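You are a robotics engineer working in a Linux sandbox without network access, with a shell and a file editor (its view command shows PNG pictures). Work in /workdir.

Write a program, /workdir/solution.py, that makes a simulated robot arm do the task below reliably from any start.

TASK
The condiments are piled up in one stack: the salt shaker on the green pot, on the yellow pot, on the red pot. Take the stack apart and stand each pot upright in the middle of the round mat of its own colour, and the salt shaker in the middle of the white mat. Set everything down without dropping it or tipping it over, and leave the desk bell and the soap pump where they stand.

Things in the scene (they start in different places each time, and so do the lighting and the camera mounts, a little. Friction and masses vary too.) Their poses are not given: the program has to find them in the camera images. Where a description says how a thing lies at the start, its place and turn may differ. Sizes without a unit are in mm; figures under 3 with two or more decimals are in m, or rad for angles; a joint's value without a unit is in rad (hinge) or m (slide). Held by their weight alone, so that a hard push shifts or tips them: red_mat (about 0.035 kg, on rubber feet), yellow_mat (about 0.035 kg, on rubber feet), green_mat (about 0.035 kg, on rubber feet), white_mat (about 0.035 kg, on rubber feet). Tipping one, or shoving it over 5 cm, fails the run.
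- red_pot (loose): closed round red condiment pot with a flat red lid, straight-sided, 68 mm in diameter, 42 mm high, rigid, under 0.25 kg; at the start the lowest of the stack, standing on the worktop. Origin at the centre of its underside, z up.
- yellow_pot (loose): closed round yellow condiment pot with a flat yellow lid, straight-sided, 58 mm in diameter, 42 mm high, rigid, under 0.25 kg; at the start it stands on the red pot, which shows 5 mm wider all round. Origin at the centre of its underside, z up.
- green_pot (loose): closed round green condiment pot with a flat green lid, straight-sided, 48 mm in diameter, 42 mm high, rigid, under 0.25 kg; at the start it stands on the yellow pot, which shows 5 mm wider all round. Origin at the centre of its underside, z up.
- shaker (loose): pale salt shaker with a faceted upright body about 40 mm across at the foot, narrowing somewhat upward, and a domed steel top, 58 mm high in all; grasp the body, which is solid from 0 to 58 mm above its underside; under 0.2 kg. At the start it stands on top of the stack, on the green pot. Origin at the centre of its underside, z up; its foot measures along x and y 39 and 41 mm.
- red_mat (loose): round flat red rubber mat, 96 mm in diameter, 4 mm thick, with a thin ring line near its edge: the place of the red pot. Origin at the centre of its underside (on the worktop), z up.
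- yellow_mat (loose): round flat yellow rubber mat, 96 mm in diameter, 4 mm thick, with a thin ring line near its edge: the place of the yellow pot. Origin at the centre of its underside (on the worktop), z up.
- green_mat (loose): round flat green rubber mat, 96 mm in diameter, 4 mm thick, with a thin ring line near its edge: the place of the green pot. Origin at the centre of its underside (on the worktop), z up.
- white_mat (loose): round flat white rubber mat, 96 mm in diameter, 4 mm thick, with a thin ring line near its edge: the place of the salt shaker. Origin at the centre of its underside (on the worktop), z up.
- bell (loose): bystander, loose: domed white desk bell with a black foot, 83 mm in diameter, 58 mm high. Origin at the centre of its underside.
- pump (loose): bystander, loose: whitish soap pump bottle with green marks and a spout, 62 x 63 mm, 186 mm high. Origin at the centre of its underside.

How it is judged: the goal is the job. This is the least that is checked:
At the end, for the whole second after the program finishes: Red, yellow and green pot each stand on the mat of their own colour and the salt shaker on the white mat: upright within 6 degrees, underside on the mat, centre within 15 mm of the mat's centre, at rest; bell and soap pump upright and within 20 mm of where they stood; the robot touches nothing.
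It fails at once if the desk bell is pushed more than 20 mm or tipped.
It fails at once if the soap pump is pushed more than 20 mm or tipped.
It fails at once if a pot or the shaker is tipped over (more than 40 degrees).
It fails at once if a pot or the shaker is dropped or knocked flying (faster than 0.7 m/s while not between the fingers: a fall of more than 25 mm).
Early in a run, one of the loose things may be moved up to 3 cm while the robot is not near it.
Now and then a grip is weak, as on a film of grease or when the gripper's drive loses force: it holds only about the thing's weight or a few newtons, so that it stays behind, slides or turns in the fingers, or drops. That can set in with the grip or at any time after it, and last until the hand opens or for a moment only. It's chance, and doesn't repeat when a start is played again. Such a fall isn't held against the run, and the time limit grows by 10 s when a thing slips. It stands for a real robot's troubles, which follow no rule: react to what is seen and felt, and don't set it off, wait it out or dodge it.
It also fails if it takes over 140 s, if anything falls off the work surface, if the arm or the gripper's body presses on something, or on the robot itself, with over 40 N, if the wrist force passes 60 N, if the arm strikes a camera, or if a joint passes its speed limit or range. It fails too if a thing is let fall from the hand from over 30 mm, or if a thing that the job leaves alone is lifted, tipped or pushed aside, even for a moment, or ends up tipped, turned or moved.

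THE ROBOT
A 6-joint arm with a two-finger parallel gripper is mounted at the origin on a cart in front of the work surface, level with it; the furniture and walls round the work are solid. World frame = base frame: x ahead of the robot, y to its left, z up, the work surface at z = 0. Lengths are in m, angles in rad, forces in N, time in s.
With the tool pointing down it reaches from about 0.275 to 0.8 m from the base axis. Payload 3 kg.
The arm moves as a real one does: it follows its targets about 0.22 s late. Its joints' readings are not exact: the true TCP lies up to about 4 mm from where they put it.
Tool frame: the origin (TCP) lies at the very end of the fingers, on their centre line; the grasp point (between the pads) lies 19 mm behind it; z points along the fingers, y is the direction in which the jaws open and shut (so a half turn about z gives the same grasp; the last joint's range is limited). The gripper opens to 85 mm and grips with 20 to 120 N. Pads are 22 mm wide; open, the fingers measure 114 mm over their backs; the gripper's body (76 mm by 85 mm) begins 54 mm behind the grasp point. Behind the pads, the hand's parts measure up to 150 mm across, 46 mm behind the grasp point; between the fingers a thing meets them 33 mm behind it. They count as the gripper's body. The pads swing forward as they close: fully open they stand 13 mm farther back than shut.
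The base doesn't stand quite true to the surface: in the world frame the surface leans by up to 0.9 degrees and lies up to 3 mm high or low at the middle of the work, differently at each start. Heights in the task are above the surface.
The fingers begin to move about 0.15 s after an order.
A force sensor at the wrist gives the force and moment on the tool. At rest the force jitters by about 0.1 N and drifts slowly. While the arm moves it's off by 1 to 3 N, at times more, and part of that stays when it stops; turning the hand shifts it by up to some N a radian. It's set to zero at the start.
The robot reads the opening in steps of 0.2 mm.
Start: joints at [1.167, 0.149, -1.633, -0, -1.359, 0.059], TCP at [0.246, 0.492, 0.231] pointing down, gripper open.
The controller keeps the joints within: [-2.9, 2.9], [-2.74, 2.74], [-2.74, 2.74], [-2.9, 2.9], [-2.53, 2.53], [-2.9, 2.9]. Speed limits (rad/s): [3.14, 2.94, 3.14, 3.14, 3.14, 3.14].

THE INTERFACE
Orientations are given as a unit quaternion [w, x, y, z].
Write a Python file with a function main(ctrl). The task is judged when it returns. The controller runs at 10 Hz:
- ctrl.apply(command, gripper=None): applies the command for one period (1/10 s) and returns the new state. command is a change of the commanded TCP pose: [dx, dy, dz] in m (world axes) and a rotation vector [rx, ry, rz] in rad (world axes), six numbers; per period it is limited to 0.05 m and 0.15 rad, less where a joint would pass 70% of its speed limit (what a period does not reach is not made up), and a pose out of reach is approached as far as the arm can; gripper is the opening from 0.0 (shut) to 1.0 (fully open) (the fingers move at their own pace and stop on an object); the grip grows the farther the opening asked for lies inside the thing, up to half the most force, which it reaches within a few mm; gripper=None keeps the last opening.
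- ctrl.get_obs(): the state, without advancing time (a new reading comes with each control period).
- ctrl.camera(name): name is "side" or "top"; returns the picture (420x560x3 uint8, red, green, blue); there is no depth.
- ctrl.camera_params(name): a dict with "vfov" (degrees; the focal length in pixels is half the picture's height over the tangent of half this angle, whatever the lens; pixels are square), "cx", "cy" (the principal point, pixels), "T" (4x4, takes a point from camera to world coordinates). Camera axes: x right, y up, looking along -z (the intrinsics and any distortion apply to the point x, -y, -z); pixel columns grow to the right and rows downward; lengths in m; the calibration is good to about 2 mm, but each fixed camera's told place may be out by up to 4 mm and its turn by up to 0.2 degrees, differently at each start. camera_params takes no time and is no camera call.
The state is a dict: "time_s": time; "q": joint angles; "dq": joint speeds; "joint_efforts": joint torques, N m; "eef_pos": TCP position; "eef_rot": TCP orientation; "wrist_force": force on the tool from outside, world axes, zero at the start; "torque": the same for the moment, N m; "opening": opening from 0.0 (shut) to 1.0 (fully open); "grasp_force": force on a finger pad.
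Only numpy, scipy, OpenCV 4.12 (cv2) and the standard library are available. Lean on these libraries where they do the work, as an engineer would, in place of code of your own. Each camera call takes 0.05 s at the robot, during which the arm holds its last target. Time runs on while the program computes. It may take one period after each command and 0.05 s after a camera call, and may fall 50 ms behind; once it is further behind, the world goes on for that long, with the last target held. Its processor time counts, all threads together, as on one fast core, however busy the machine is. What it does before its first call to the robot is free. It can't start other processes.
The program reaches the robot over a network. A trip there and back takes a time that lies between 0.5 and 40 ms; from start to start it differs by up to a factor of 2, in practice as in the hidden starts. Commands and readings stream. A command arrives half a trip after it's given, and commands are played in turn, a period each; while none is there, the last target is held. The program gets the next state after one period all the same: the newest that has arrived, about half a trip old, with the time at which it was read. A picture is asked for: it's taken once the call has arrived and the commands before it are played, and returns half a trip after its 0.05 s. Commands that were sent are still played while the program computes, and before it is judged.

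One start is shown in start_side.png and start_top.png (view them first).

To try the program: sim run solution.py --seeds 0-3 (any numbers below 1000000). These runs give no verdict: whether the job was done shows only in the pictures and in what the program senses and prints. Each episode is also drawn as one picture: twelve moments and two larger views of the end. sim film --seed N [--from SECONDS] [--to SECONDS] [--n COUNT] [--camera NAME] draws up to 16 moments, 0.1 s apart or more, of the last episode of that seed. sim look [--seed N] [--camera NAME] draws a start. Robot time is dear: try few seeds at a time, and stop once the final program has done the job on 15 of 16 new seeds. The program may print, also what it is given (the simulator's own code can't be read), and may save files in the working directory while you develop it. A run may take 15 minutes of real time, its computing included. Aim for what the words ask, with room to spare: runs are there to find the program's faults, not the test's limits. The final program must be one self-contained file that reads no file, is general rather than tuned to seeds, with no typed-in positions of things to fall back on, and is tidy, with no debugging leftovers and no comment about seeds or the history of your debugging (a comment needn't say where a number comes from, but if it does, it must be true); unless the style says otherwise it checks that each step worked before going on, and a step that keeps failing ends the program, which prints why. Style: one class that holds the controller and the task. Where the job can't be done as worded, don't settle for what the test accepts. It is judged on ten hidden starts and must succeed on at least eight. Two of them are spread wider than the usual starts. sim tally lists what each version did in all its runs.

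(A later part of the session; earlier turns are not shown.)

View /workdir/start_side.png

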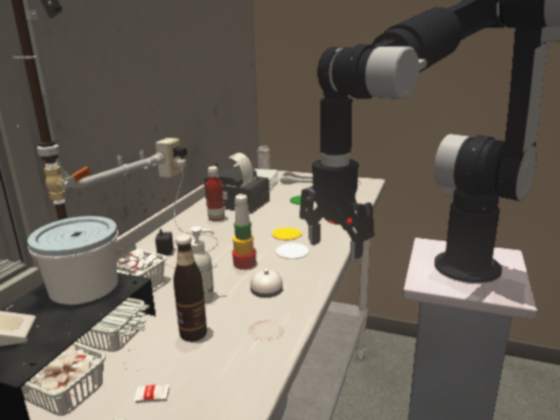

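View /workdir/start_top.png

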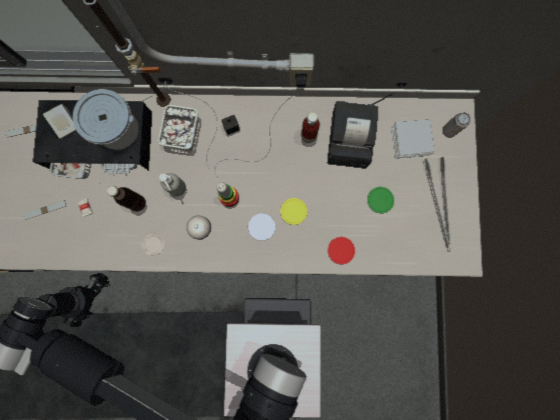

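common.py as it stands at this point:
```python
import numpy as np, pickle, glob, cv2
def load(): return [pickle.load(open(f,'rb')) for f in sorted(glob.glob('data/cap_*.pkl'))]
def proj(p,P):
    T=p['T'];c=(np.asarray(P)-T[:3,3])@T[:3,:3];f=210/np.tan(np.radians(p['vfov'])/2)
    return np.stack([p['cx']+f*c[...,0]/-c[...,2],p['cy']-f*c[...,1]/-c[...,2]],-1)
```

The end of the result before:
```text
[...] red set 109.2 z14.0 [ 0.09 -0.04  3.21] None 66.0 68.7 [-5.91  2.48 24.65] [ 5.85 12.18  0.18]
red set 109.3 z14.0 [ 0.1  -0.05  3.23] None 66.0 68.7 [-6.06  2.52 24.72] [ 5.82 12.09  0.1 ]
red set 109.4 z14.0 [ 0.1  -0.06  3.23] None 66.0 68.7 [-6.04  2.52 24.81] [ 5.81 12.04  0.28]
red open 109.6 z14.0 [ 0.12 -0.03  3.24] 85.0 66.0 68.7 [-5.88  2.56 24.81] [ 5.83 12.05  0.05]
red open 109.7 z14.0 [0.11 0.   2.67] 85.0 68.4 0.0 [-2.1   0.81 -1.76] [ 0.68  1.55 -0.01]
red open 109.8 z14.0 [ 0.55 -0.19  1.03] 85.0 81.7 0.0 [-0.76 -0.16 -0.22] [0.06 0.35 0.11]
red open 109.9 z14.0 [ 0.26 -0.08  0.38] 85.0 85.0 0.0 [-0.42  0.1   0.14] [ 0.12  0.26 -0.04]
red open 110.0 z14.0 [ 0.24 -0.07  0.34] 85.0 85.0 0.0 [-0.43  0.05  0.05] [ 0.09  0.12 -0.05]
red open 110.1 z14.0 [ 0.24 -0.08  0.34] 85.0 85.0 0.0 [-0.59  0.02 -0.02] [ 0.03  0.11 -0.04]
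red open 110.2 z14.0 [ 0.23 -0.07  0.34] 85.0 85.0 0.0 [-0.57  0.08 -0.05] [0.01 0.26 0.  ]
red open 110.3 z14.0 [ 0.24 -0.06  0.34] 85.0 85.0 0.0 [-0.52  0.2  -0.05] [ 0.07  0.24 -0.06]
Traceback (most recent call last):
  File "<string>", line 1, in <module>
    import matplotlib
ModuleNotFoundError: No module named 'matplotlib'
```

```bash
cd /workdir; cat > t5.py <<'E'
from common import *
d=pickle.load(open(glob.glob('data/exp_*')[0],'rb'))
P={p[0]:p for p in d['pics']};out=[]
def crop(t,xy):
    u,v=proj(d['top_p'],[*xy,.04]).astype(int)
    return cv2.resize(P[t][1][v-22:v+22,u-22:u+22],None,fx=8,fy=8,interpolation=cv2.INTER_CUBIC)
a=np.hstack([crop(t,d['st']) for t in('start','white home','green home','yellow home')])
b=np.hstack([crop('red home',d['res'][n]) for n in('white','green','yellow','red')])
c=np.hstack([cv2.resize(P[t][1],(352,264),interpolation=cv2.INTER_AREA) for t in('white hover','white set','green set','red set')])
cv2.imwrite('m0.png',np.vstack([a,b,c])[...,::-1])
E
python3 t5.py
```

View /workdir/m0.png

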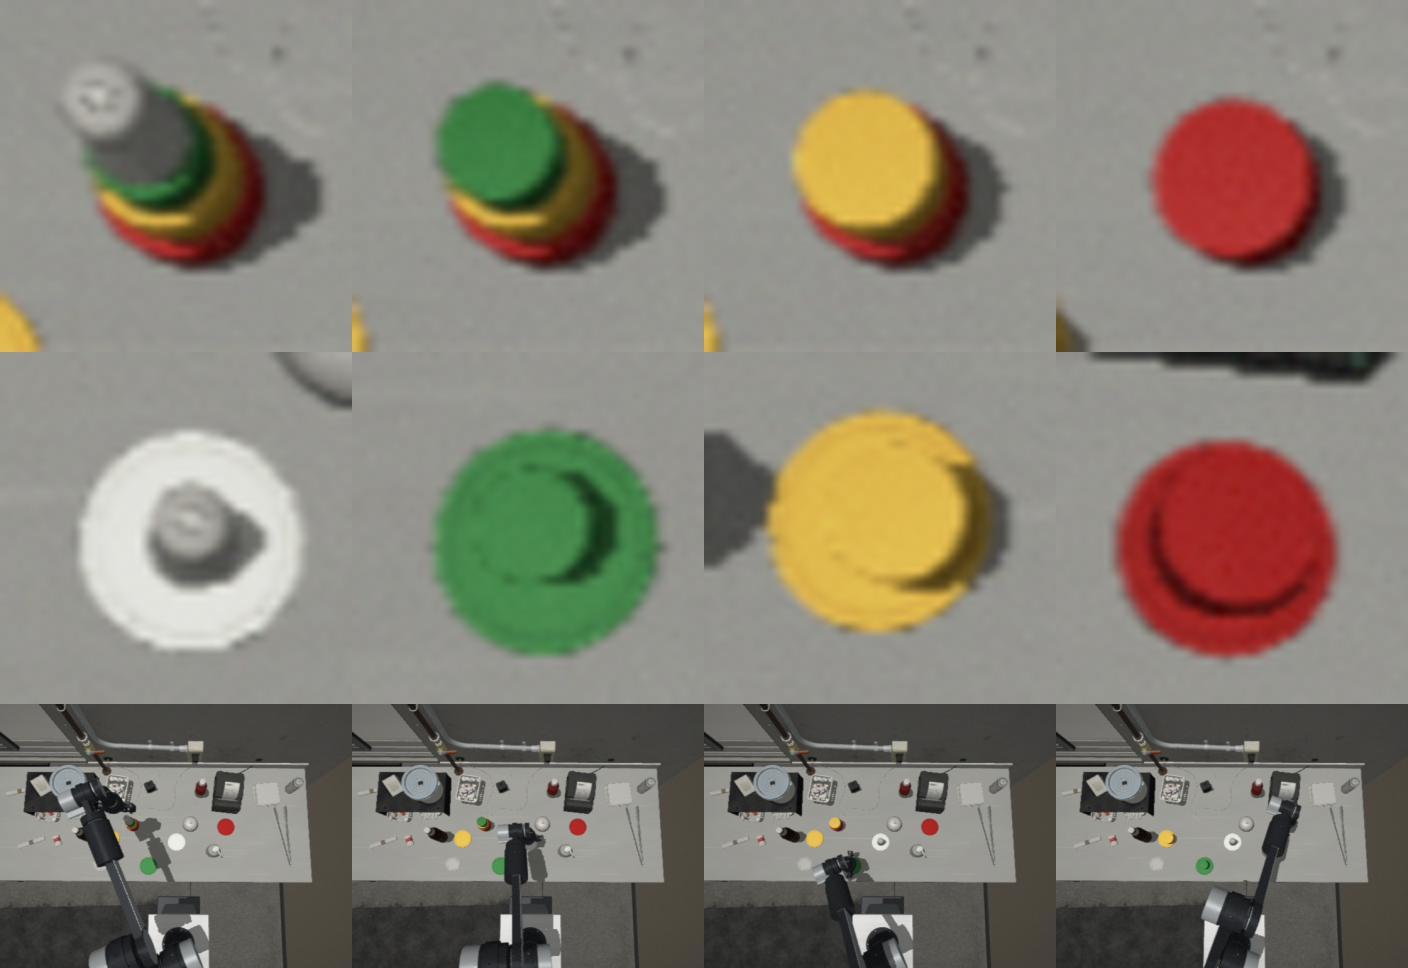

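```bash
cd /workdir; cat > solution.py <<'E'
"""Take the stack of condiments apart and stand each one in the middle of its mat.

The top camera finds every thing by matching rings of known size against the picture.
Closing the fingers slowly tells how far camera and arm disagree. Things are carried low,
round the obstacles, so that one that slips lands on its foot, and are set down by feel.

Lengths are in m. A pose is [x, y, z, yaw] of the TCP, with the tool pointing down.
"""
from types import SimpleNamespace

import cv2
import numpy as np
from scipy.ndimage import gaussian_filter1d, uniform_filter1d
from scipy.sparse import coo_matrix
from scipy.sparse.csgraph import dijkstra
from scipy.spatial.transform import Rotation

# The things to move, top of the stack first. "width" is measured where the pads close and
# "grip" is the TCP's height over the underside. The shaker's height includes its steel cap,
# which the cameras show standing above the 58 mm body.
ITEMS = {
    "shaker": SimpleNamespace(mat="white", radius=0.020, width=0.0345, height=0.078, grip=0.036),
    "green": SimpleNamespace(mat="green", radius=0.024, width=0.048, height=0.042, grip=0.012),
    "yellow": SimpleNamespace(mat="yellow", radius=0.029, width=0.058, height=0.042, grip=0.011),
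    "red": SimpleNamespace(mat="red", radius=0.034, width=0.068, height=0.042, grip=0.009),
}
STACK_LEVELS = {"red": 0.0, "yellow": 0.042, "green": 0.084, "shaker": 0.126}
HUES = {"red": (0, 27), "yellow": (52, 27), "green": (125, 45)}  # middle and half range, degrees
MAT_RADIUS, MAT_HEIGHT = 0.048, 0.004
BYSTANDERS = {"bell": (0.042, 0.058), "pump": (0.048, 0.186)}  # radius (with spout) and height
CLUTTER_HEIGHT = 0.26  # assumed for everything else that stands on the worktop

# The hand as capsules along the jaw axis: radius, half length, underside above the TCP.
HAND = [(0.016, 0.042, 0.0), (0.024, 0.053, 0.035), (0.046, 0.0, 0.070)]
STROKE = 0.085
YAWS = np.radians(np.arange(-135, 136, 15))
MAX_TWIST = 2.4  # yaw relative to the arm's bearing that keeps the last joint in range
MAX_REACH = 0.78

PERIOD = 0.1
TRAVEL_Z = 0.30
CARRY_GAP = 0.032  # between a carried thing and the worktop
LIFT = 0.035  # more than the pads overlap a thing, so one that stays behind leaves them
BUMP_FORCE, TOUCHDOWN_FORCE, PAD_TOUCH_FORCE, FIRM_GRIP = 9.0, 4.0, 0.3, 25.0
CENTRED, GOOD_ENOUGH = 0.008, 0.012
TIME_LIMIT, TRANSFER_TIME, MAX_TRIES = 140.0, 25.0, 4

CELL = 0.005
CELLS = np.stack(np.meshgrid(np.arange(0.25, 0.90, CELL), np.arange(-0.66, 0.66, CELL), indexing="ij"), -1)
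SEARCH_AREA = CELLS[(CELLS[..., 0] > 0.33) & (CELLS[..., 0] < 0.765) & (np.abs(CELLS[..., 1]) < 0.55)]
ANGLES = np.linspace(0, 2 * np.pi, 32, endpoint=False)


# ---------------------------------------------------------------- seeing

def ring(radius, z):
    return np.c_[radius * np.cos(ANGLES), radius * np.sin(ANGLES), np.full(len(ANGLES), z)]


def project(camera, places, offsets):
    """Pixels of every 3-D offset from every place on the worktop: places x offsets x 2."""
    turn, origin = camera["T"][:3, :3], camera["T"][:3, 3]
    feet = (np.c_[places, np.zeros(len(places))] - origin) @ turn
    local = feet.astype(np.float32)[:, None] + (offsets @ turn).astype(np.float32)
    scale = np.float32(-210 / np.tan(np.radians(camera["vfov"]) / 2)) / local[..., 2]
    return np.stack([np.float32(camera["cx"]) + scale * local[..., 0],
                     np.float32(camera["cy"]) - scale * local[..., 1]], -1)


def sample(image, pixels):
    return cv2.remap(image, pixels, None, cv2.INTER_LINEAR, borderMode=cv2.BORDER_REPLICATE)


def probe(view, channel, places, radius, z):
    """A channel's values round a level ring about each place: places x angles."""
    return sample(view[channel], project(view["camera"], places, ring(radius, z)))


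def flatten(view, channel):
    """A channel resampled on the worktop's grid."""
    pixels = project(view["camera"], CELLS.reshape(-1, 2), np.zeros((1, 3)))
    return sample(view[channel], pixels.reshape(CELLS.shape))


def make_view(picture, camera):
    """Channels of a picture, relative to the worktop's colour so that lighting drops out."""
    worktop = np.median(sample(picture, project(camera, SEARCH_AREA[::7], np.zeros((1, 3)))), axis=(0, 1))
    rgb = np.maximum(picture / worktop, 0.01).astype(np.float32)
    hue, saturation, value = cv2.split(cv2.cvtColor(rgb, cv2.COLOR_RGB2HSV))
    r, g, b = cv2.split(rgb)
    light = (r + g + b) / 3
    vivid = np.clip((saturation - 0.15) / 0.2, 0, 1) * np.clip((value - 0.12) / 0.1, 0, 1)
    view = {"camera": camera, "light": light, "value": value, "vivid": vivid,
            "log_r": np.log(r), "log_b": np.log(b),
            "tint": (g - (r + b) / 2) / np.maximum(light, 0.4) * (saturation < 0.25)}
    for colour, (middle, spread) in HUES.items():
        view[colour] = vivid * np.clip((spread - np.abs((hue - middle + 180) % 360 - 180)) / 10 + 0.5, 0, 1)
    return view


def contrast(view, channel, places, high, low, scale):
    """How surely the ring `high` (radius, z) exceeds the ring `low` all the way round, -1 to 1."""
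    return np.tanh((probe(view, channel, places, *high) - probe(view, channel, places, *low)) / scale).mean(1)


def mat_score(view, places, colour):
    inside, outside = (MAT_RADIUS - 0.003, MAT_HEIGHT), (MAT_RADIUS + 0.003, MAT_HEIGHT)
    if colour != "white":
        return (probe(view, colour, places, *inside) - probe(view, colour, places, *outside)).mean(1)
    blue, red = (probe(view, c, places, *inside) - probe(view, c, places, *outside) for c in ("log_b", "log_r"))
    plain = 1 - probe(view, "vivid", places, MAT_RADIUS - 0.008, MAT_HEIGHT)
    return (np.tanh(np.maximum(blue, blue - red) / 0.12) * plain).mean(1)


def stack_score(view, places):
    """Each pot's colour shows on the ledge round the next one, and no colour outside the stack."""
    ledges = [probe(view, c, places, ITEMS[c].radius - 0.002, STACK_LEVELS[c] + 0.04).mean(1) for c in HUES]
    spill = probe(view, "red", places, ITEMS["red"].radius + 0.003, 0.0).mean(1)
    return np.cbrt(np.prod(ledges, axis=0)) * (1 - spill)


def bell_score(view, places):
    rim = (0.039, 0.018)
    return (contrast(view, "light", places, (0.022, 0.04), rim, 0.15)
            + contrast(view, "light", places, (0.047, 0.018), rim, 0.1)) / 2


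def pump_score(view, places):
    """A light head on a faintly green bottle that darkens towards its outline."""
    head = contrast(view, "light", places, (0.008, 0.18), (0.028, 0.09), 0.15)
    outline = contrast(view, "light", places, (0.040, 0.04), (0.027, 0.04), 0.15)
    tint = contrast(view, "tint", places, (0.024, 0.05), (0.048, 0.05), 0.03)
    return (head + outline + tint) / 3 * (1 - probe(view, "vivid", places, 0.024, 0.09).mean(1))


def shaker_score(view, places, level):
    """A light cap with a dark rim, on a body that is darker than what it stands on."""
    cap = contrast(view, "light", places, (0.008, level + 0.076), (0.016, level + 0.066), 0.2)
    plain = 1 - probe(view, "vivid", places, 0.008, level + 0.076).mean(1)
    if level > MAT_HEIGHT:
        return cap * plain
    return (cap + contrast(view, "light", places, (0.025, level + 0.01), (0.017, level + 0.02), 0.2)) / 2 * plain


def lid_score(view, places, colour, level, mat):
    """An even disc of the pot's colour with an edge. The rim of its own mat is no such edge."""
    radius, z = ITEMS[colour].radius, level + ITEMS[colour].height
    inside, outside = (probe(view, colour, places, radius + d, z) for d in (-0.003, 0.003))
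    lit, shaded = (probe(view, "value", places, radius + d, z) for d in (-0.003, 0.003))
    mat_pixels = project(view["camera"], [mat], ring(MAT_RADIUS, MAT_HEIGHT))[0]
    centre = mat_pixels.mean(0)
    beyond = np.linalg.norm(project(view["camera"], places, ring(radius + 0.003, z)) - centre, axis=2)
    off_rim = np.abs(beyond - np.linalg.norm(mat_pixels - centre, axis=1).mean() - 0.5) > 2
    middle = np.maximum(np.median(probe(view, "value", places, radius / 2, z), axis=1, keepdims=True), 0.1)
    edge = (1 - outside) * off_rim + outside * np.tanh((lit - shaded) / middle / 0.3)
    return (inside * edge - np.abs(lit / middle - 1)).mean(1)


def square(centre, reach, step):
    steps = np.arange(-reach, reach + step / 2, step)
    return np.asarray(centre) + np.stack(np.meshgrid(steps, steps), -1).reshape(-1, 2)


def best_place(score, places):
    """The best of the places, refined to under a millimetre, and its score."""
    fine = square(places[np.argmax(score(places))], 0.005, 0.0005)
    scores = score(fine)
    return fine[scores >= scores.max() - 0.01].mean(0), scores.max()


def find_clutter(view, known):
    """The worktop's front edge (x) and the cells covered by dark or coloured unknown things."""
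    light = flatten(view, "light")
    front = CELLS[np.argmax(np.median(light, axis=1) > 0.85), 0, 0]
    on_top = CELLS[..., 0] > front + 0.015
    black = np.percentile(light[on_top], 1)
    unknown = np.full(view["light"].shape, 1, np.float32)
    for place, radius, height in known:
        outline = project(view["camera"], [place], np.r_[ring(radius + 0.008, 0), ring(radius + 0.008, height)])
        cv2.fillConvexPoly(unknown, cv2.convexHull(outline[0].round().astype(np.int32)), 0)
    cells = (light < black + 0.33 * (1 - black)) | (flatten(view, "vivid") > 0.9)
    cells &= on_top & (flatten({**view, "unknown": unknown}, "unknown") > 0.5)
    return front, cv2.morphologyEx(cells.astype(np.uint8), cv2.MORPH_OPEN, np.ones((3, 3), np.uint8)) > 0


# ---------------------------------------------------------------- planning

def jaw_axis(yaw):
    return np.array([np.sin(yaw), -np.cos(yaw)])


def capsule_distance(offsets, yaw, half_length):
    axis = jaw_axis(yaw)
    along = np.clip(offsets @ axis, -half_length, half_length)
    return np.linalg.norm(offsets - along[..., None] * axis, axis=-1)


def twist_allowed(places):
    return np.abs(np.arctan2(places[..., 1], places[..., 0])[..., None] - YAWS) < MAX_TWIST


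def crowding(heights, place, z):
    """For each yaw, how much room the open hand lacks at this place and height (0: plenty)."""
    lack = np.zeros(len(YAWS))
    near = np.linalg.norm(CELLS - place, axis=-1) < 0.13
    for radius, half_length, underside in HAND:
        offsets = CELLS[near & (heights > max(z + underside - 0.012, 0))] - place
        if len(offsets):
            lack += [max(0.04 + radius - capsule_distance(offsets, yaw, half_length).min(), 0) ** 2 for yaw in YAWS]
    return np.where(twist_allowed(place), np.sqrt(lack), np.inf)


def lowest_safe_z(heights, parts, margin):
    """Lowest TCP height over every second cell and each yaw that keeps all parts clear."""
    offsets = square((0, 0), 0.12, CELL).reshape(49, 49, 2).transpose(1, 0, 2)
    tops = np.where(heights > 0, heights + 0.018, -1).astype(np.float32)
    half_turn = []
    for yaw in YAWS[:12]:
        floors = [cv2.dilate(tops, (capsule_distance(offsets, yaw, half_length) <= radius + margin).astype(np.uint8))
                  - underside for radius, half_length, underside in parts]
        half_turn.append(np.max(floors, axis=0)[::2, ::2])
    return np.stack([half_turn[k % 12] for k in range(len(YAWS))], -1)


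def plan_carry(heights, front, item, start, goal):
    """Poses from start to over the goal: low and wide of obstacles, over them only if need be."""
    parts = HAND + [(item.radius, 0.0, -item.grip)]
    low = item.grip + CARRY_GAP
    tight, roomy = (np.maximum(lowest_safe_z(heights, parts, margin), low) for margin in (0.012, 0.04))
    places = CELLS[::2, ::2]
    outside = (places[..., 0] < front + 0.05) | (np.linalg.norm(places, axis=-1) > MAX_REACH)
    cost = (1 + 4 * (tight > low) + 50 * (tight - low) + (roomy > low) + 10 * (roomy - low)
            + 50 * outside[..., None] + 1000 * ~twist_allowed(places))

    nodes = np.arange(cost.size).reshape(cost.shape)
    links = [(nodes[:-1], nodes[1:], 0.01), (nodes[:, :-1], nodes[:, 1:], 0.01),
             (nodes[:-1, :-1], nodes[1:, 1:], 0.014), (nodes[:-1, 1:], nodes[1:, :-1], 0.014),
             (nodes[..., :-1], nodes[..., 1:], 0.02)]
    tails, heads = (np.concatenate([link[end].ravel() for link in links]) for end in (0, 1))
    lengths = np.concatenate([np.full(a.size, length) for a, _, length in links])
    graph = coo_matrix((lengths * (cost.flat[tails] + cost.flat[heads]) / 2, (tails, heads)), (cost.size,) * 2)

    def nodes_at(place):
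        return nodes[tuple(np.round((place - places[0, 0]) / (2 * CELL)).astype(int))]

    source = nodes_at(start[:2])[np.argmin(np.abs(YAWS - start[3]))]
    distance, previous = dijkstra(graph.tocsr(), directed=False, indices=source, return_predecessors=True)
    ends = nodes_at(goal)
    route = [ends[np.argmin(distance[ends] + 40 * crowding(heights, goal, item.grip + MAT_HEIGHT))]]
    while route[-1] != source:
        route.append(previous[route[-1]])
    i, j, k = np.unravel_index(route[::-1], cost.shape)

    along = np.r_[0, np.cumsum(np.linalg.norm(np.diff(places[i, j], axis=0), axis=1))]
    ramps = tight[i, j, k] - 3 * np.maximum(np.abs(along[:, None] - along) - 0.01, 0)
    path = np.c_[gaussian_filter1d(places[i, j], 1, axis=0, mode="nearest"), ramps.max(1), YAWS[k]]
    path[0, :2], path[-1, :2] = start[:2], goal
    path[along < 0.03, 2] = np.maximum(path[along < 0.03, 2], start[2])
    return np.vstack([path, [*goal, low, path[-1, 3]]])


def time_path(poses, speed, ramp):
    """One pose per period along a polyline, speeding up and slowing down over `ramp` periods."""
    lengths = np.linalg.norm(np.diff(poses, axis=0) * [1, 1, 1, 0.35], axis=1)
    along = np.r_[0, np.cumsum(lengths + 1e-9)]
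    stops = np.linspace(0, along[-1], int(np.ceil(along[-1] / (speed * PERIOD))) + 1)
    even = np.stack([np.interp(stops, along, column) for column in poses.T], 1)
    padded = np.pad(even, ((ramp // 2, ramp // 2), (0, 0)), mode="edge")
    return uniform_filter1d(padded, ramp, axis=0, mode="nearest")[1:]


class Unstacker:
    """Holds the controller and what is known of the scene, and does the task.

    Places are kept as the camera sees them; adding `bias` turns them into arm coordinates.
    A step that fails raises RuntimeError and is tried again from a fresh look.
    """

    def __init__(self, ctrl):
        self.ctrl = ctrl
        self.camera = ctrl.camera_params("top")
        self.state = ctrl.get_obs()
        tool = Rotation.from_quat(self.state["eef_rot"], scalar_first=True).as_matrix()
        self.target = np.r_[self.state["eef_pos"], np.arctan2(tool[1, 0], tool[0, 0])]
        self.lookout = np.r_[self.target[:2], TRAVEL_Z, self.target[3]]
        self.bias, self.bias_cov = np.zeros(2), np.eye(2) * 0.005 ** 2
        self.places = {}  # of items, mats and bystanders
        self.match = {}  # how well each mat and bystander, and the stack, matched when first found
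        self.levels = dict(STACK_LEVELS)  # height of each item's underside
        self.stacked = list(ITEMS)  # the items not yet taken off the stack
        self.front, self.clutter = None, None
        self.held_width = None
        self.deadline = TIME_LIMIT

    def say(self, text):
        print(f"{self.state['time_s']:5.1f} s  {text}")

    # ------------------------------------------------------------ the task

    def run(self):
        try:
            self.find_scene()
            for name in ITEMS:
                self.put_on_mat(name)
            self.check_result()
        except RuntimeError as error:
            self.say(f"stopped: {error}")

    def put_on_mat(self, name):
        for _ in range(MAX_TRIES):
            released = False
            try:
                self.pick(name)
                self.carry(name)
                self.set_down(name, MAT_HEIGHT)
                released = True
            except RuntimeError as error:
                self.say(f"{name}: {error}")
                if self.holding():
                    raise RuntimeError(f"cannot put {name} down safely") from error
            self.withdraw()
            view = self.look()
            self.follow_scene(view)
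            self.find_item(view, name, released)
            miss = self.miss(name)
            self.say(f"{name} stands {miss * 1000:.0f} mm from the middle of its mat")
            spare_time = self.deadline - self.state["time_s"] - TRANSFER_TIME * (len(self.stacked) + 1)
            if miss < CENTRED or (miss < GOOD_ENOUGH and spare_time < 10):
                return
            if self.state["time_s"] > self.deadline:
                raise RuntimeError("out of time")
        raise RuntimeError(f"{name} is not on its mat after {MAX_TRIES} tries")

    def miss(self, name):
        return np.linalg.norm(self.places[name] - self.places[ITEMS[name].mat + " mat"])

    def check_result(self):
        view = self.look()
        for name in ITEMS:
            self.find_item(view, name, True)
        misses = ", ".join(f"{name} {self.miss(name) * 1000:.0f} mm" for name in ITEMS)
        if max(map(self.miss, ITEMS)) > GOOD_ENOUGH:
            raise RuntimeError(f"not everything has stayed in the middle of its mat: {misses}")
        self.say(f"done; off centre: {misses}")

    # ------------------------------------------------------------ knowing the scene

    def look(self, frames=2):
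        picture = np.mean([self.ctrl.camera("top") for _ in range(frames)], axis=0, dtype=np.float32)
        return make_view(picture, self.camera)

    def scorers(self, view):
        """Name, scoring function and least believable score of each thing that stands on the worktop."""
        for item in ITEMS.values():
            yield item.mat + " mat", lambda places, colour=item.mat: mat_score(view, places, colour), 0.4
        if len(self.stacked) == len(ITEMS):
            yield "stack", lambda places: stack_score(view, places), 0.25
        yield "bell", lambda places: bell_score(view, places), 0.45
        yield "pump", lambda places: pump_score(view, places), 0.35

    def find_scene(self):
        for _ in range(MAX_TRIES):
            view, free = self.look(), SEARCH_AREA
            missing = []
            for name, score, least in self.scorers(view):
                self.places[name], self.match[name] = best_place(score, free)
                free = free[np.linalg.norm(free - self.places[name], axis=1) > 0.065]
                if self.match[name] < least:
                    missing.append(name)
            if not missing:
                break
            self.move(self.lookout, 0.2)
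        else:
            raise RuntimeError("cannot find: " + ", ".join(missing))
        for name in ITEMS:
            self.places[name] = self.places["stack"]
        mats = [(self.places[item.mat + " mat"], MAT_RADIUS, MAT_HEIGHT) for item in ITEMS.values()]
        self.front, self.clutter = find_clutter(view, mats + self.solids())

    def follow_scene(self, view):
        """Follow things that have been moved; one that is hidden keeps its last place."""
        for name, score, _ in self.scorers(view):
            place, match = best_place(score, square(self.places[name], 0.044, 0.004))
            shift = np.linalg.norm(place - self.places[name])
            if match > 0.8 * self.match[name] and shift > 0.005:
                self.say(f"the {name} has moved by {shift * 1000:.0f} mm")
                for moved in [name] + (self.stacked if name == "stack" else []):
                    self.places[moved] = place

    def fit_item(self, view, name, level, places):
        if name == "shaker":
            return best_place(lambda p: shaker_score(view, p, level), places)
        return best_place(lambda p: lid_score(view, p, name, level, self.places[name + " mat"]), places)

    def find_item(self, view, name, released):
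        """Find an item near where the hand let go of it, or else wherever it has come to stand."""
        last = self.places[name]
        if released:
            place, match = self.fit_item(view, name, MAT_HEIGHT, square(last, 0.012, 0.002))
            if match > (0.35 if name == "shaker" else 0.15):
                self.places[name] = place
                return
        below = [other for other in self.stacked if other != name]
        if below:
            place, match = self.fit_item(view, name, STACK_LEVELS[name], square(self.places[below[0]], 0.02, 0.002))
            if match > 0.5 and np.linalg.norm(place - self.places[below[0]]) < ITEMS[below[0]].radius:
                self.places[name], self.levels[name] = place, STACK_LEVELS[name]
                self.stacked = [name] + below
                return
        self.stacked = below
        free = square(last, 0.16, 0.004)
        for centre, radius, _ in self.solids(without=[name]):
            free = free[np.linalg.norm(free - centre, axis=1) > radius]
        place, match = self.fit_item(view, name, 0.0, free)
        mats = np.array([self.places[item.mat + " mat"] for item in ITEMS.values()])
        on_mat = np.linalg.norm(mats - place, axis=1) < MAT_RADIUS
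        on_own_mat = name != "shaker" and on_mat[list(ITEMS).index(name)]
        if match > (0.2 if on_own_mat else 0.45):
            self.places[name], self.levels[name] = place, MAT_HEIGHT * on_mat.any()
        elif released and name != "shaker":
            self.say(f"{name} does not stand out from its mat; going by where it was felt to land")
        else:
            raise RuntimeError(f"cannot see {name} standing upright")

    def solids(self, without=()):
        """Place, radius and top height of each known thing that is in the hand's way."""
        items = [(self.places[name], item.radius, self.levels[name] + item.height)
                 for name, item in ITEMS.items() if name not in without]
        return items + [(self.places[name], *size) for name, size in BYSTANDERS.items()]

    def height_map(self, without):
        heights = self.clutter * CLUTTER_HEIGHT
        for place, radius, top in self.solids(without):
            heights = np.maximum(heights, top * (np.linalg.norm(CELLS - place, axis=-1) < radius + CELL / 2))
        return heights

    def learn_bias(self, axis, residual, spread):
        """Kalman update with the error that was felt along one axis."""
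        gain = self.bias_cov @ axis / (axis @ self.bias_cov @ axis + spread ** 2)
        self.bias = self.bias + gain * residual
        self.bias_cov = self.bias_cov - np.outer(gain, axis @ self.bias_cov) + np.eye(2) * 0.0007 ** 2

    # ------------------------------------------------------------ picking and placing

    def grasp_yaw(self, name):
        """A yaw with room for the hand. Narrow things are gripped along the axis where the bias
        is least known, to learn it; wide ones along the axis where it is best known."""
        item, place = ITEMS[name], self.places[name]
        heights = self.height_map(self.stacked + [name] if name in self.stacked else [name])
        doubt = np.sqrt([jaw_axis(yaw) @ self.bias_cov @ jaw_axis(yaw) for yaw in YAWS])
        cost = (crowding(heights, place, self.levels[name] + item.grip)
                + (-doubt if STROKE - item.width > 0.03 else doubt) + 0.0003 * np.abs(YAWS))
        return YAWS[np.argmin(cost)]

    def pick(self, name):
        item = ITEMS[name]
        self.move(np.r_[self.target[:2], TRAVEL_Z, self.target[3]], 0.25)
        self.look_again(name)
        yaw, level = self.grasp_yaw(name), self.levels[name]
        spot = self.places[name] + self.bias
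        self.move([*spot, TRAVEL_Z, yaw], 0.45)
        self.settle(0.004)
        self.move([*spot, level + item.height + 0.015, yaw], 0.25)
        self.settle(0.003)
        self.move([*spot, level + item.grip, yaw], 0.05, ramp=3)
        self.settle(0.001)
        self.centre_on(item)
        self.places[name] = self.target[:2] - self.bias
        self.grip(item)
        self.move(self.target + [0, 0, LIFT, 0], 0.06, ramp=3, guarded=False)
        self.wait(3)
        self.check_grip()
        if self.state["grasp_force"] < FIRM_GRIP or self.held_width - self.opening() > 0.0015:
            self.deadline += 10
            self.set_down(name, level)
            raise RuntimeError("the grip is giving way, so it was put back")
        self.stacked = [other for other in self.stacked if other != name]

    def look_again(self, name):
        """Stop beside the item, out of the camera's line, and check its place."""
        x, y = self.places[name]
        side = np.array([x, y + (0.14 if y > -0.15 else -0.04)])
        side *= min(1, MAX_REACH / np.linalg.norm(side))
        self.move([*side, TRAVEL_Z, self.grasp_yaw(name)], 0.45)
        view = self.look(1)
        self.follow_scene(view)
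        if name in self.stacked and name != "shaker":
            place, match = self.fit_item(view, name, self.levels[name], square(self.places[name], 0.044, 0.002))
            if match > 0.6:
                shift = place - self.places[name]
                for other in self.stacked:
                    self.places[other] = self.places[other] + shift

    def centre_on(self, item):
        """Close slowly until one pad is felt to touch, then centre the hand on the item."""
        axis = jaw_axis(self.target[3])
        width = min(STROKE, item.width + 0.026)
        rest = np.mean([self.step(self.target, width)["wrist_force"][:2] @ axis for _ in range(5)])
        last_push, last_gap = 0.0, 0.0
        while self.opening() > item.width + 0.002:
            if width < item.width - 0.01:
                raise RuntimeError("the fingers do not close on it")
            width -= 0.002
            push = self.step(self.target, max(width, item.width))["wrist_force"][:2] @ axis - rest
            if min(abs(push), abs(last_push)) > PAD_TOUCH_FORCE and push * last_push > 0:
                self.learn_bias(axis, np.sign(push) * (last_gap + 0.0005), 0.0012)
                shift = np.sign(push) * max(width - item.width, 0) / 2 * axis
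                self.move(self.target + [*shift, 0, 0], 0.03, ramp=1)
                self.wait(3)
                return
            last_push, last_gap = push, (self.opening() - item.width) / 2
        self.learn_bias(axis, 0.0, 0.002)

    def grip(self, item):
        """Grip firmly, opening and gripping again if the force does not come."""
        for _ in range(MAX_TRIES):
            self.step(self.target, item.width - 0.001)
            self.step(self.target + [0, 0, 0.001, 0])
            self.wait(4, item.width - 0.012)
            if self.opening() < item.width - 0.008:
                raise RuntimeError("the fingers closed on nothing")
            if self.state["grasp_force"] > FIRM_GRIP:
                self.held_width = self.opening()
                return
            self.say("weak grip; gripping again")
            self.wait(5, STROKE)
            self.step(self.target - [0, 0, 0.001, 0])
            self.wait(6, item.width + 0.004)
        raise RuntimeError("no firm grip")

    def carry(self, name):
        item = ITEMS[name]
        self.follow_scene(self.look(1))
        mat, bias = self.places[item.mat + " mat"], np.r_[self.bias, 0, 0]
        path = plan_carry(self.height_map([name]), self.front, item, self.target - bias, mat) + bias
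        try:
            self.follow(path, 0.18)
        except RuntimeError as error:
            if not self.holding():
                raise
            self.say(f"{name}: {error}; going over the top")
            self.move(np.r_[self.target[:2], TRAVEL_Z, self.target[3]], 0.15, guarded=False)
            self.move([*path[-1, :2], TRAVEL_Z, path[-1, 3]], 0.25)
            self.move(path[-1] + [0, 0, 0.03, 0], 0.15)
        self.settle(0.002)

    def set_down(self, name, level):
        """Lower the item until its support is felt, and let go. Contact is stiff, so go slowly.

        An item that slides in the fingers gives too little force to feel; it is down by the
        lowest height at which the support can lie.
        """
        due = level + ITEMS[name].grip
        rest = np.mean([self.step(self.target)["wrist_force"][2] for _ in range(2)])
        while self.target[2] > due - 0.014:
            speed = 0.010 if self.target[2] > due + 0.012 else 0.005
            self.step(self.target - [0, 0, speed * PERIOD, 0])
            self.check_grip()
            if self.state["wrist_force"][2] - rest > TOUCHDOWN_FORCE:
                self.step(self.target + [0, 0, 2 * speed * PERIOD, 0])
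                break
        self.places[name], self.levels[name] = self.target[:2] - self.bias, level
        self.held_width = None

    def withdraw(self):
        """Open, rise straight up and get out of the camera's view."""
        self.held_width = None
        for _ in range(20):
            if self.step(self.target, STROKE)["opening"] > 0.95:
                break
        else:
            raise RuntimeError("the gripper does not open")
        self.move(np.r_[self.target[:2], TRAVEL_Z, self.target[3]], 0.25, guarded=False)
        self.move(self.lookout, 0.45)

    def opening(self):
        return self.state["opening"] * STROKE

    def holding(self):
        return self.held_width is not None

    def check_grip(self):
        if self.holding() and self.opening() < self.held_width - 0.006:
            self.held_width = None
            self.deadline += 10
            self.last_seen = self.state["eef_pos"][:2] - self.bias
            raise RuntimeError("it slipped out of the fingers")

    # ------------------------------------------------------------ moving

    def step(self, pose, width=None):
        """Command a pose, and perhaps a jaw width, for one period."""
        change = pose - self.target
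        self.target = np.array(pose)
        self.state = self.ctrl.apply([*change[:3], 0, 0, change[3]], None if width is None else width / STROKE)
        return self.state

    def wait(self, periods, width=None):
        for _ in range(periods):
            self.step(self.target, width)

    def move(self, pose, speed, ramp=5, guarded=True):
        self.follow([pose], speed, ramp, guarded)

    def follow(self, path, speed, ramp=5, guarded=True):
        """Run along a path; stop if the load is lost, and back off if something is hit."""
        rest = np.array(self.state["wrist_force"])
        trail = [self.target]
        for pose in time_path(np.vstack([self.target, path]), speed, ramp):
            self.step(pose)
            trail.append(pose)
            self.check_grip()
            if guarded and np.linalg.norm(self.state["wrist_force"] - rest) > BUMP_FORCE:
                for earlier in trail[-3:-8:-2]:
                    self.step(earlier)
                self.wait(3)
                raise RuntimeError("the hand ran into something")

    def settle(self, tolerance):
        """Wait until the arm has arrived, making up any motion the controller cut short."""
        for periods in range(1, 31):
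            self.step(self.target)
            self.check_grip()
            wanted = Rotation.from_euler("xz", [np.pi, self.target[3]])
            turn = (wanted * Rotation.from_quat(self.state["eef_rot"], scalar_first=True).inv()).as_rotvec()
            error = self.target[:3] - self.state["eef_pos"]
            if np.linalg.norm(error) < tolerance and np.linalg.norm(turn) < 0.02:
                return
            if periods % 10 == 0:
                self.state = self.ctrl.apply([*error, *turn])
        raise RuntimeError("the arm does not reach its target")


def main(ctrl):
    Unstacker(ctrl).run()
E
python3 - <<'E'
import re
s=open('/workdir/solution.py').read()
s=s.replace("""        self.held_width = None
        self.deadline = TIME_LIMIT""","""        self.held, self.held_width = None, None
        self.deadline = TIME_LIMIT""")
s=s.replace("""    def holding(self):
        return self.held_width is not None

""","")
s=s.replace("""            self.held_width = None
            self.deadline += 10
            self.last_seen = self.state["eef_pos"][:2] - self.bias
""","""            self.places[self.held] = self.state["eef_pos"][:2] - self.bias
            self.held = None
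            self.deadline += 10
""")
s=s.replace("self.holding()","self.held").replace("""level
        self.held_width = None""","""level
        self.held = None""").replace('''view."""
        self.held_width = None
''','''view."""
''').replace("""        self.grip(item)
""","""        self.grip(item)
        self.held, self.held_width = name, self.opening()
""").replace("""                self.held_width = self.opening()
""","")
open('/workdir/solution.py','w').write(s)
E
cat > off.py <<'E'
from common import *; import solution as S, time, sys
np.set_printoptions(precision=1,suppress=True,linewidth=200)
class C:
    def __init__(s,d): s.d=d;s.i=0
    def camera_params(s,n): return s.d['top_p']
    def get_obs(s): return s.d['obs']
    def camera(s,n): s.i+=1;return s.d['top'][s.i%2]
out=[]
for k,d in enumerate(load()):
    u=S.Unstacker(C(d));t=time.time();u.find_scene();t1=time.time()-t
    v=u.look();cap,m=u.fit_item(v,'shaker',.126,S.square(u.places['stack'],.02,.002))
    p=S.SEARCH_AREA;ok=np.ones(len(p),bool)
    for n in u.match: ok&=np.linalg.norm(p-u.places[n],axis=1)>.065
    print(k,'%.2f'%t1,' '.join('%s %.2f'%(a[:5],b) for a,b in u.match.items()),'pump2 %.2f'%S.pump_score(v,p[ok]).max(),'cap',(cap-u.places['stack'])*1e3,'%.2f'%m,'front %.3f'%u.front,end=' ')
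    X,Y=np.meshgrid(np.arange(.85,.28,-.002),np.arange(.62,-.62,-.002),indexing='ij')
    uv=proj(d['top_p'],np.stack([X,Y,0*X],-1)).astype(np.float32)
    im=cv2.remap(d['top'][0],uv[...,0],uv[...,1],cv2.INTER_CUBIC)
    px=lambda p:np.stack([(.62-p[...,1])/.002,(.85-p[...,0])/.002],-1).round().astype(np.int32)
    for q in px(S.CELLS[u.clutter]): cv2.circle(im,tuple(map(int,q)),0,(255,0,255))
    for n in('pump','bell'): cv2.circle(im,tuple(map(int,px(u.places[n]))),16 if n=='pump' else 21,(0,255,255))
    for n,col in zip(S.ITEMS,[(255,255,255),(0,120,0),(255,255,0),(255,0,0)]):
        it=S.ITEMS[n];yaw=u.grasp_yaw(n);t=time.time();mat=u.places[it.mat+' mat'];H=u.height_map([n])
        path=S.plan_carry(H,u.front,it,np.r_[u.places[n],u.levels[n]+it.grip+S.LIFT,yaw],mat);t=time.time()-t
        cv2.polylines(im,[px(path)],False,col,1)
        for q in path:
            if q[2]>it.grip+.04: cv2.circle(im,tuple(map(int,px(q))),int(1+q[2]*12),col)
        for q in(path[0],path[-1]): cv2.line(im,*[tuple(map(int,px(q[:2]+s*S.jaw_axis(q[3])))) for s in(-.075,.075)],(0,0,255),1)
        u.stacked.remove(n);u.places[n]=mat;u.levels[n]=.004
    print('%.2f'%t);out.append(im)
cv2.imwrite('m0.png',np.vstack([np.hstack((out+out)[i:i+3]) for i in range(0,18,3)])[...,::-1])
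E
python3 off.py
```

View /workdir/m0.png

```text
0 0.34 white 0.98 green 0.92 yello 0.94 red m 0.97 stack 0.52 bell 0.93 pump 0.61 pump2 0.52 cap [ 1.6 -1.3] 0.87 front 0.325 0.21
1 0.30 white 0.99 green 0.95 yello 0.85 red m 0.97 stack 0.53 bell 0.94 pump 0.62 pump2 0.51 cap [3.1 2.4] 0.77 front 0.330 0.22
2 0.29 white 0.99 green 0.91 yello 0.92 red m 0.95 stack 0.62 bell 0.97 pump 0.74 pump2 0.52 cap [-1.8  1.2] 0.95 front 0.325 0.22
3 0.30 white 0.81 green 0.92 yello 0.96 red m 0.95 stack 0.53 bell 0.99 pump 0.65 pump2 0.53 cap [-4.8  2.7] 0.71 front 0.325 0.22
4 0.33 white 0.78 green 0.94 yello 0.95 red m 0.96 stack 0.56 bell 0.97 pump 0.76 pump2 0.49 cap [1.5 1. ] 0.78 front 0.320 0.23
5 0.31 white 0.98 green 0.92 yello 0.92 red m 0.88 stack 0.53 bell 0.87 pump 0.67 pump2 0.53 cap [0.6 1.2] 0.82 front 0.330 0.22
6 0.34 white 0.77 green 0.86 yello 0.95 red m 0.94 stack 0.52 bell 0.96 pump 0.65 pump2 0.49 cap [ 0.6 -1. ] 0.80 front 0.325 0.23
7 0.32 white 0.63 green 0.94 yello 0.97 red m 0.95 stack 0.54 bell 0.99 pump 0.76 pump2 0.51 cap [-2.8  1.2] 0.72 front 0.325 0.23
8 0.33 white 0.90 green 0.92 yello 0.95 red m 0.95 stack 0.59 bell 0.96 pump 0.70 pump2 0.47 cap [ 0.5 -0.2] 0.92 front 0.330 0.22
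9 0.33 white 0.92 green 0.94 yello 0.89 red m 0.97 stack 0.46 bell 0.99 pump 0.80 pump2 0.52 cap [-1.4 -3.5] 0.84 front 0.330 0.23
10 0.30 white 0.95 green 0.87 yello 0.94 red m 0.93 stack 0.49 bell 0.96 pump 0.76 pump2 0.45 cap [-2.9 -3.6] 0.70 front 0.325 0.22
11 0.30 white 0.97 green 0.88 yello 0.90 red m 0.92 stack 0.53 bell 0.70 pump 0.64 pump2 0.51 cap [0.7 2. ] 0.89 front 0.320 0.22
12 0.33 white 0.92 green 0.90 yello 0.95 red m 0.97 stack 0.53 bell 0.97 pump 0.82 pump2 0.51 cap [-2.4  0. ] 0.73 front 0.325 0.23
13 0.33 white 0.98 green 0.91 yello 0.90 red m 0.95 stack 0.55 bell 0.95 pump 0.83 pump2 0.48 cap [ 0.8 -0.5] 0.84 front 0.330 0.25
14 0.32 white 0.97 green 0.92 yello 0.94 red m 0.93 stack 0.51 bell 0.92 pump 0.81 pump2 0.49 cap [-1.4  0.3] 0.90 front 0.325 0.23
15 0.31 white 0.63 green 0.86 yello 0.95 red m 0.94 stack 0.55 bell 0.98 pump 0.65 pump2 0.52 cap [-0.3 -1.8] 0.90 front 0.325 0.24
```

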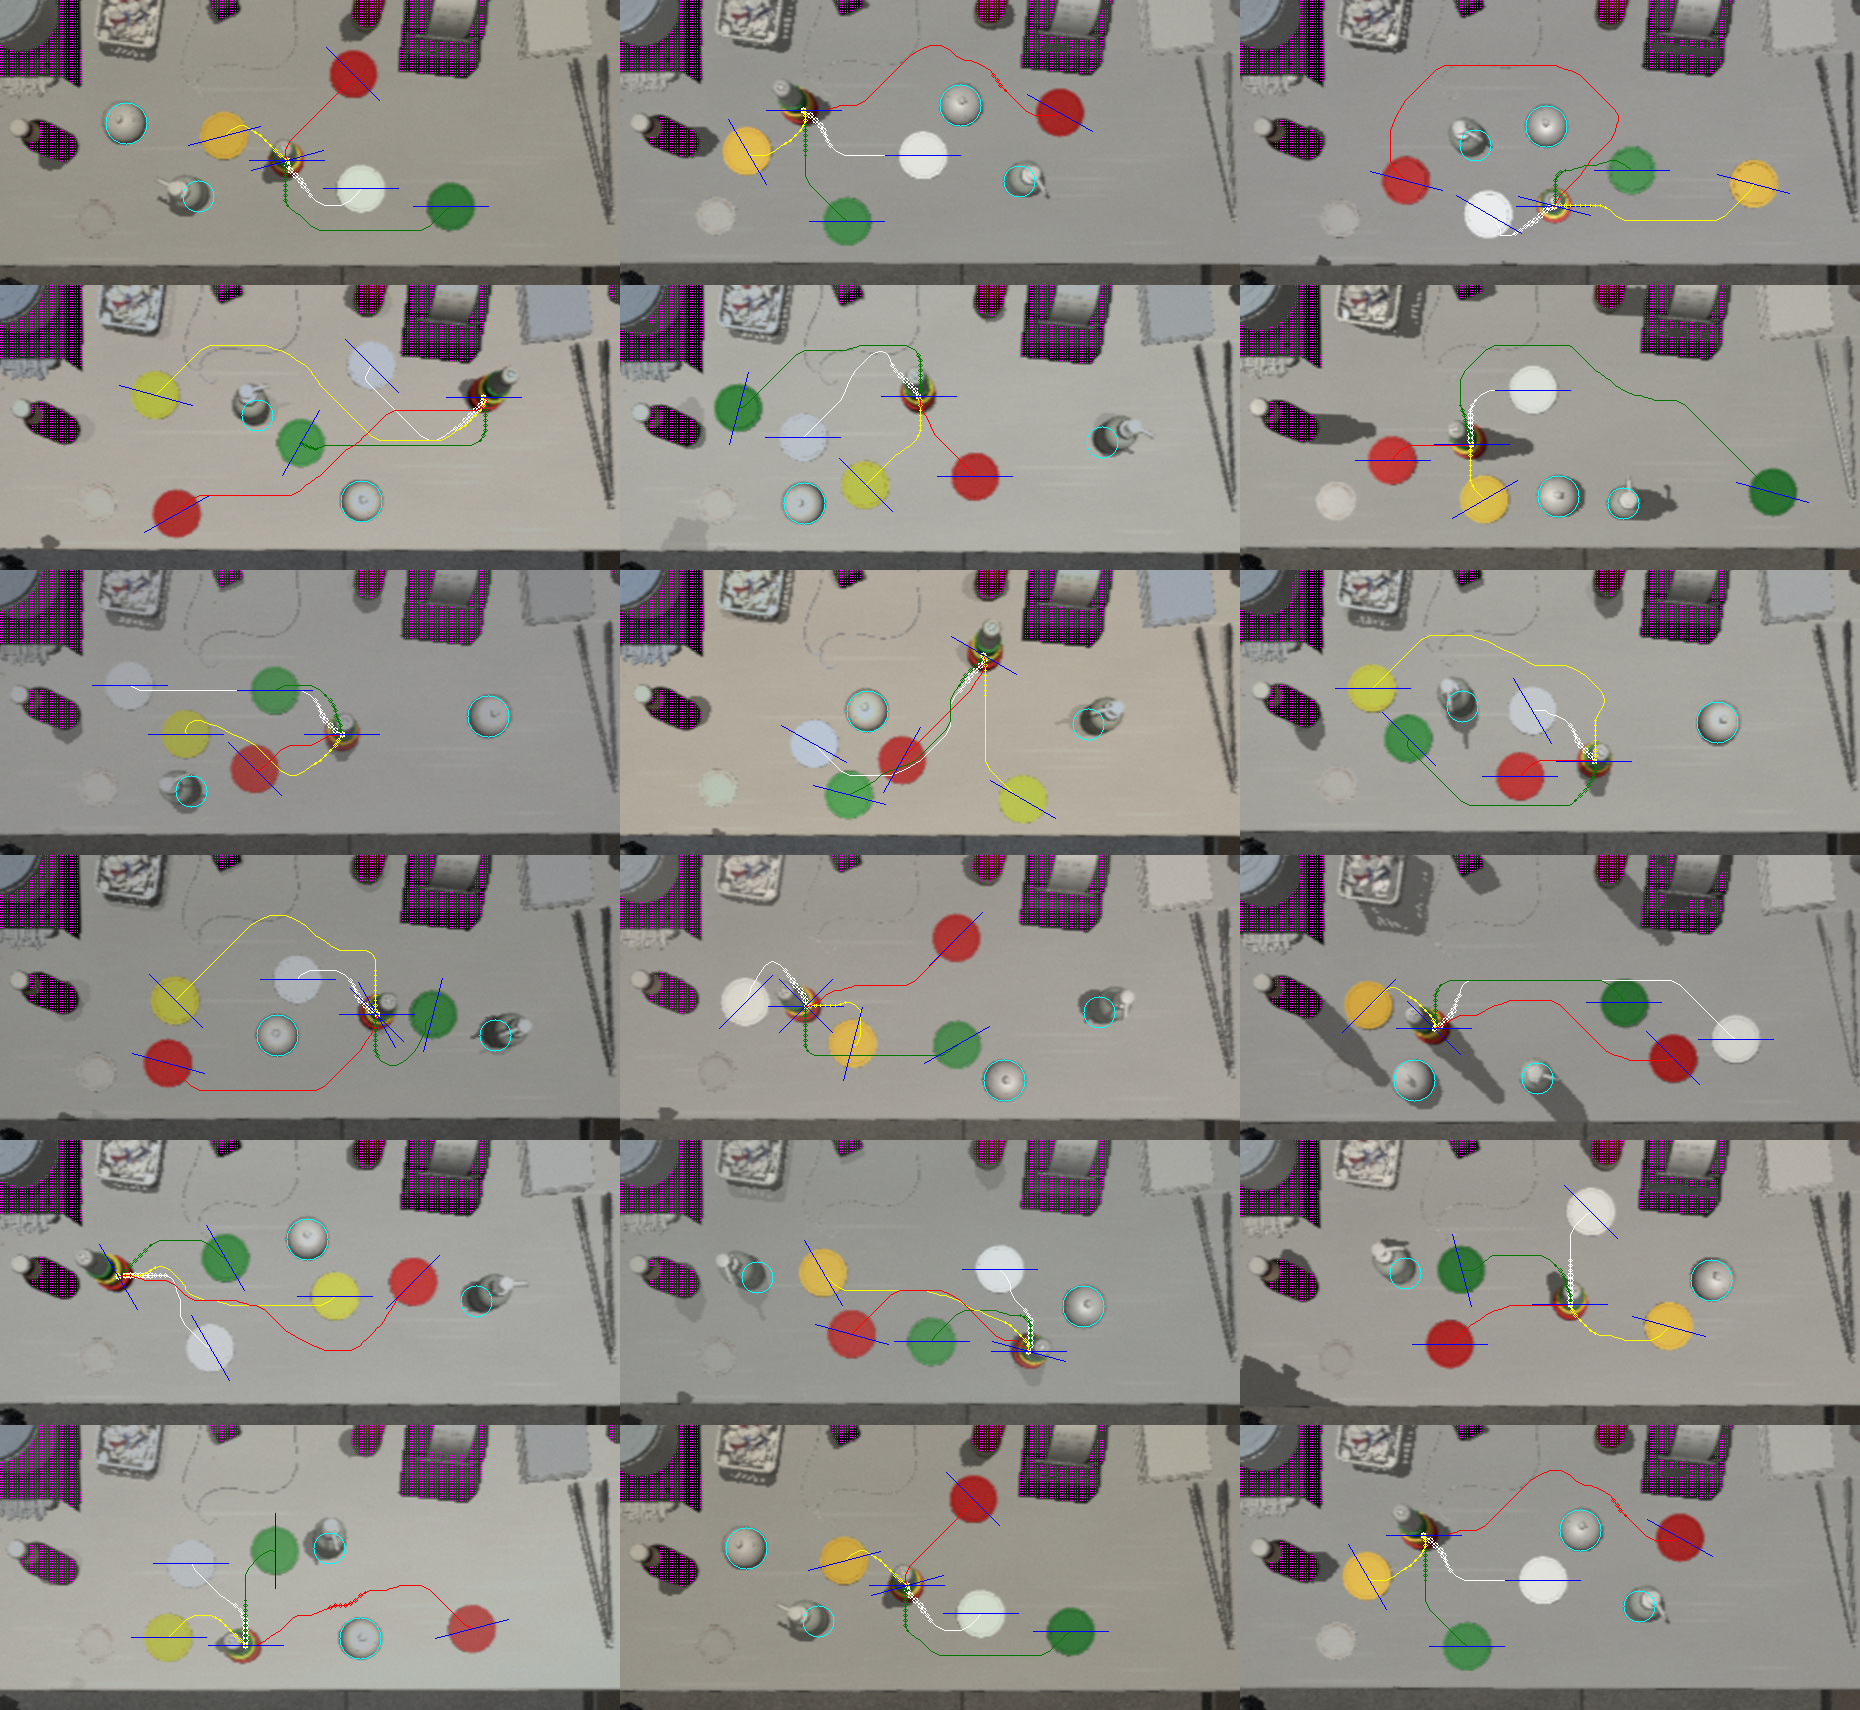

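```bash
cd /workdir; cat > t6.py <<'E'
from common import *; import solution as S
np.set_printoptions(precision=2,suppress=True,linewidth=200)
exec(open('off.py').read().split('out=[]')[0])
np.set_printoptions(precision=2)
for k,d in enumerate(load()):
    u=S.Unstacker(C(d));u.find_scene();v=u.look()
    p=S.SEARCH_AREA;ok=np.ones(len(p),bool)
    for n in u.match: ok&=np.linalg.norm(p-u.places[n],axis=1)>.065
    q=p[ok][S.pump_score(v,p[ok]).argmax()];P=np.array([u.places['pump'],q])
    w=S.mat_score(v,p,'white')[np.linalg.norm(p-u.places['white mat'],axis=1)>.04].max()
    print(k,q,S.contrast(v,"light",P,(0.008, 0.18), (0.028, 0.09), 0.15),S.contrast(v, "light", P, (0.040, 0.04), (0.027, 0.04), 0.15),S.contrast(v, "tint", P, (0.024, 0.05), (0.048, 0.05), 0.03),S.probe(v,'light',P,.024,.09).mean(1),S.probe(v,'light',P,.008,.18).mean(1),'%.2f'%w)
e=pickle.load(open(glob.glob('data/exp_*')[0],'rb'));P={p[0]:S.make_view(p[1].astype(np.float32),e['top_p']) for p in e['pics']}
np.set_printoptions(precision=4)
print(S.best_place(lambda p:S.stack_score(P['start'],p),S.SEARCH_AREA),S.best_place(lambda p:S.shaker_score(P['start'],p,.126),S.square(e['st'],.02,.002)))
for t,n in(('white home','green'),('green home','yellow'),('yellow home','red')):
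    print(n,S.best_place(lambda p:S.lid_score(P[t],p,n,S.STACK_LEVELS[n],e['res'][n]),S.square(e['st'],.02,.002)),'empty mat',S.best_place(lambda p:S.lid_score(P[t],p,n,0,e['res'][n]),S.square(e['res'][n],.07,.002))[1])
    print(' on mat',e['res'][n],S.best_place(lambda p:S.lid_score(P['red home'],p,n,.004,e['res'][n]),S.square(e['res'][n],.06,.002)))
print(e['res']['white'],S.best_place(lambda p:S.shaker_score(P['red home'],p,.004),S.square(e['res']['white'],.06,.002)),S.best_place(lambda p:S.shaker_score(P['start'],p,.004),S.square(e['res']['white'],.06,.002)))
E
python3 t6.py
```

```text
0 [0.56 0.49] [0.87 0.85] [0.43 0.85] [0.52 0.01] [0.77 0.14] [1.19 0.55] 0.54
1 [0.57 0.5 ] [0.95 0.99] [0.29 0.77] [0.62 0.06] [0.98 0.17] [1.31 0.88] 0.48
2 [0.56 0.49] [0.89 0.96] [0.72 0.72] [0.6  0.09] [0.82 0.16] [1.2  0.83] 0.51
3 [0.57 0.49] [0.88 0.95] [0.49 0.77] [0.58 0.02] [0.64 0.12] [1.02 0.66] 0.52
4 [0.57 0.5 ] [0.87 1.  ] [0.67 0.69] [0.73 0.02] [0.59 0.11] [0.93 0.86] 0.52
5 [0.57 0.5 ] [0.98 0.98] [0.33 0.74] [ 0.68 -0.  ] [0.81 0.12] [1.22 0.81] 0.48
6 [0.57 0.5 ] [0.78 0.99] [0.67 0.64] [ 0.51 -0.12] [0.7  0.25] [0.94 0.88] 0.49
7 [0.57 0.49] [0.94 0.9 ] [0.68 0.75] [0.68 0.01] [0.61 0.12] [1.05 0.65] 0.53
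8 [0.57 0.49] [0.84 0.77] [0.73 0.76] [ 0.54 -0.  ] [0.72 0.11] [1.05 0.56] 0.50
9 [0.57 0.5 ] [0.91 0.99] [0.83 0.74] [ 0.65 -0.01] [0.69 0.11] [1.1  0.81] 0.51
10 [0.58 0.5 ] [0.94 0.98] [0.73 0.51] [ 0.61 -0.1 ] [0.67 0.35] [1.02 1.06] 0.47
11 [0.56 0.49] [0.98 0.96] [0.22 0.75] [0.72 0.04] [0.88 0.14] [1.27 0.8 ] 0.56
12 [0.57 0.5 ] [0.95 0.99] [0.81 0.77] [ 0.69 -0.01] [0.57 0.14] [0.93 0.78] 0.50
13 [0.73 0.47] [0.95 0.92] [0.86 0.43] [0.69 0.09] [0.71 0.29] [1.06 0.54] 0.49
14 [0.56 0.5 ] [0.94 0.95] [0.76 0.74] [0.73 0.06] [0.8  0.18] [1.27 0.68] 0.50
15 [0.57 0.51] [0.84 1.  ] [0.61 0.57] [0.5  0.01] [0.7  0.31] [0.95 0.99] 0.48
(array([0.6303, 0.253 ]), np.float32(0.52878106)) (array([0.6333, 0.2553]), np.float32(0.76870334))
green (array([0.6298, 0.2523]), np.float32(0.9165491)) empty mat 0.06059171
 on mat [0.408 0.166] (array([0.4139, 0.168 ]), np.float32(0.24020852))
yellow (array([0.6316, 0.2545]), np.float32(0.9226533)) empty mat 0.29968777
 on mat [0.548 0.366] (array([0.5565, 0.3613]), np.float32(0.301971))
red (array([0.6324, 0.2564]), np.float32(0.9066913)) empty mat 0.11023775
 on mat [ 0.625 -0.258] (array([ 0.6279, -0.2576]), np.float32(0.36237198))
[0.539 0.015] (array([0.5343, 0.0113]), np.float32(0.7216367)) (array([ 0.4969, -0.0011]), np.float32(0.17571172))
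```

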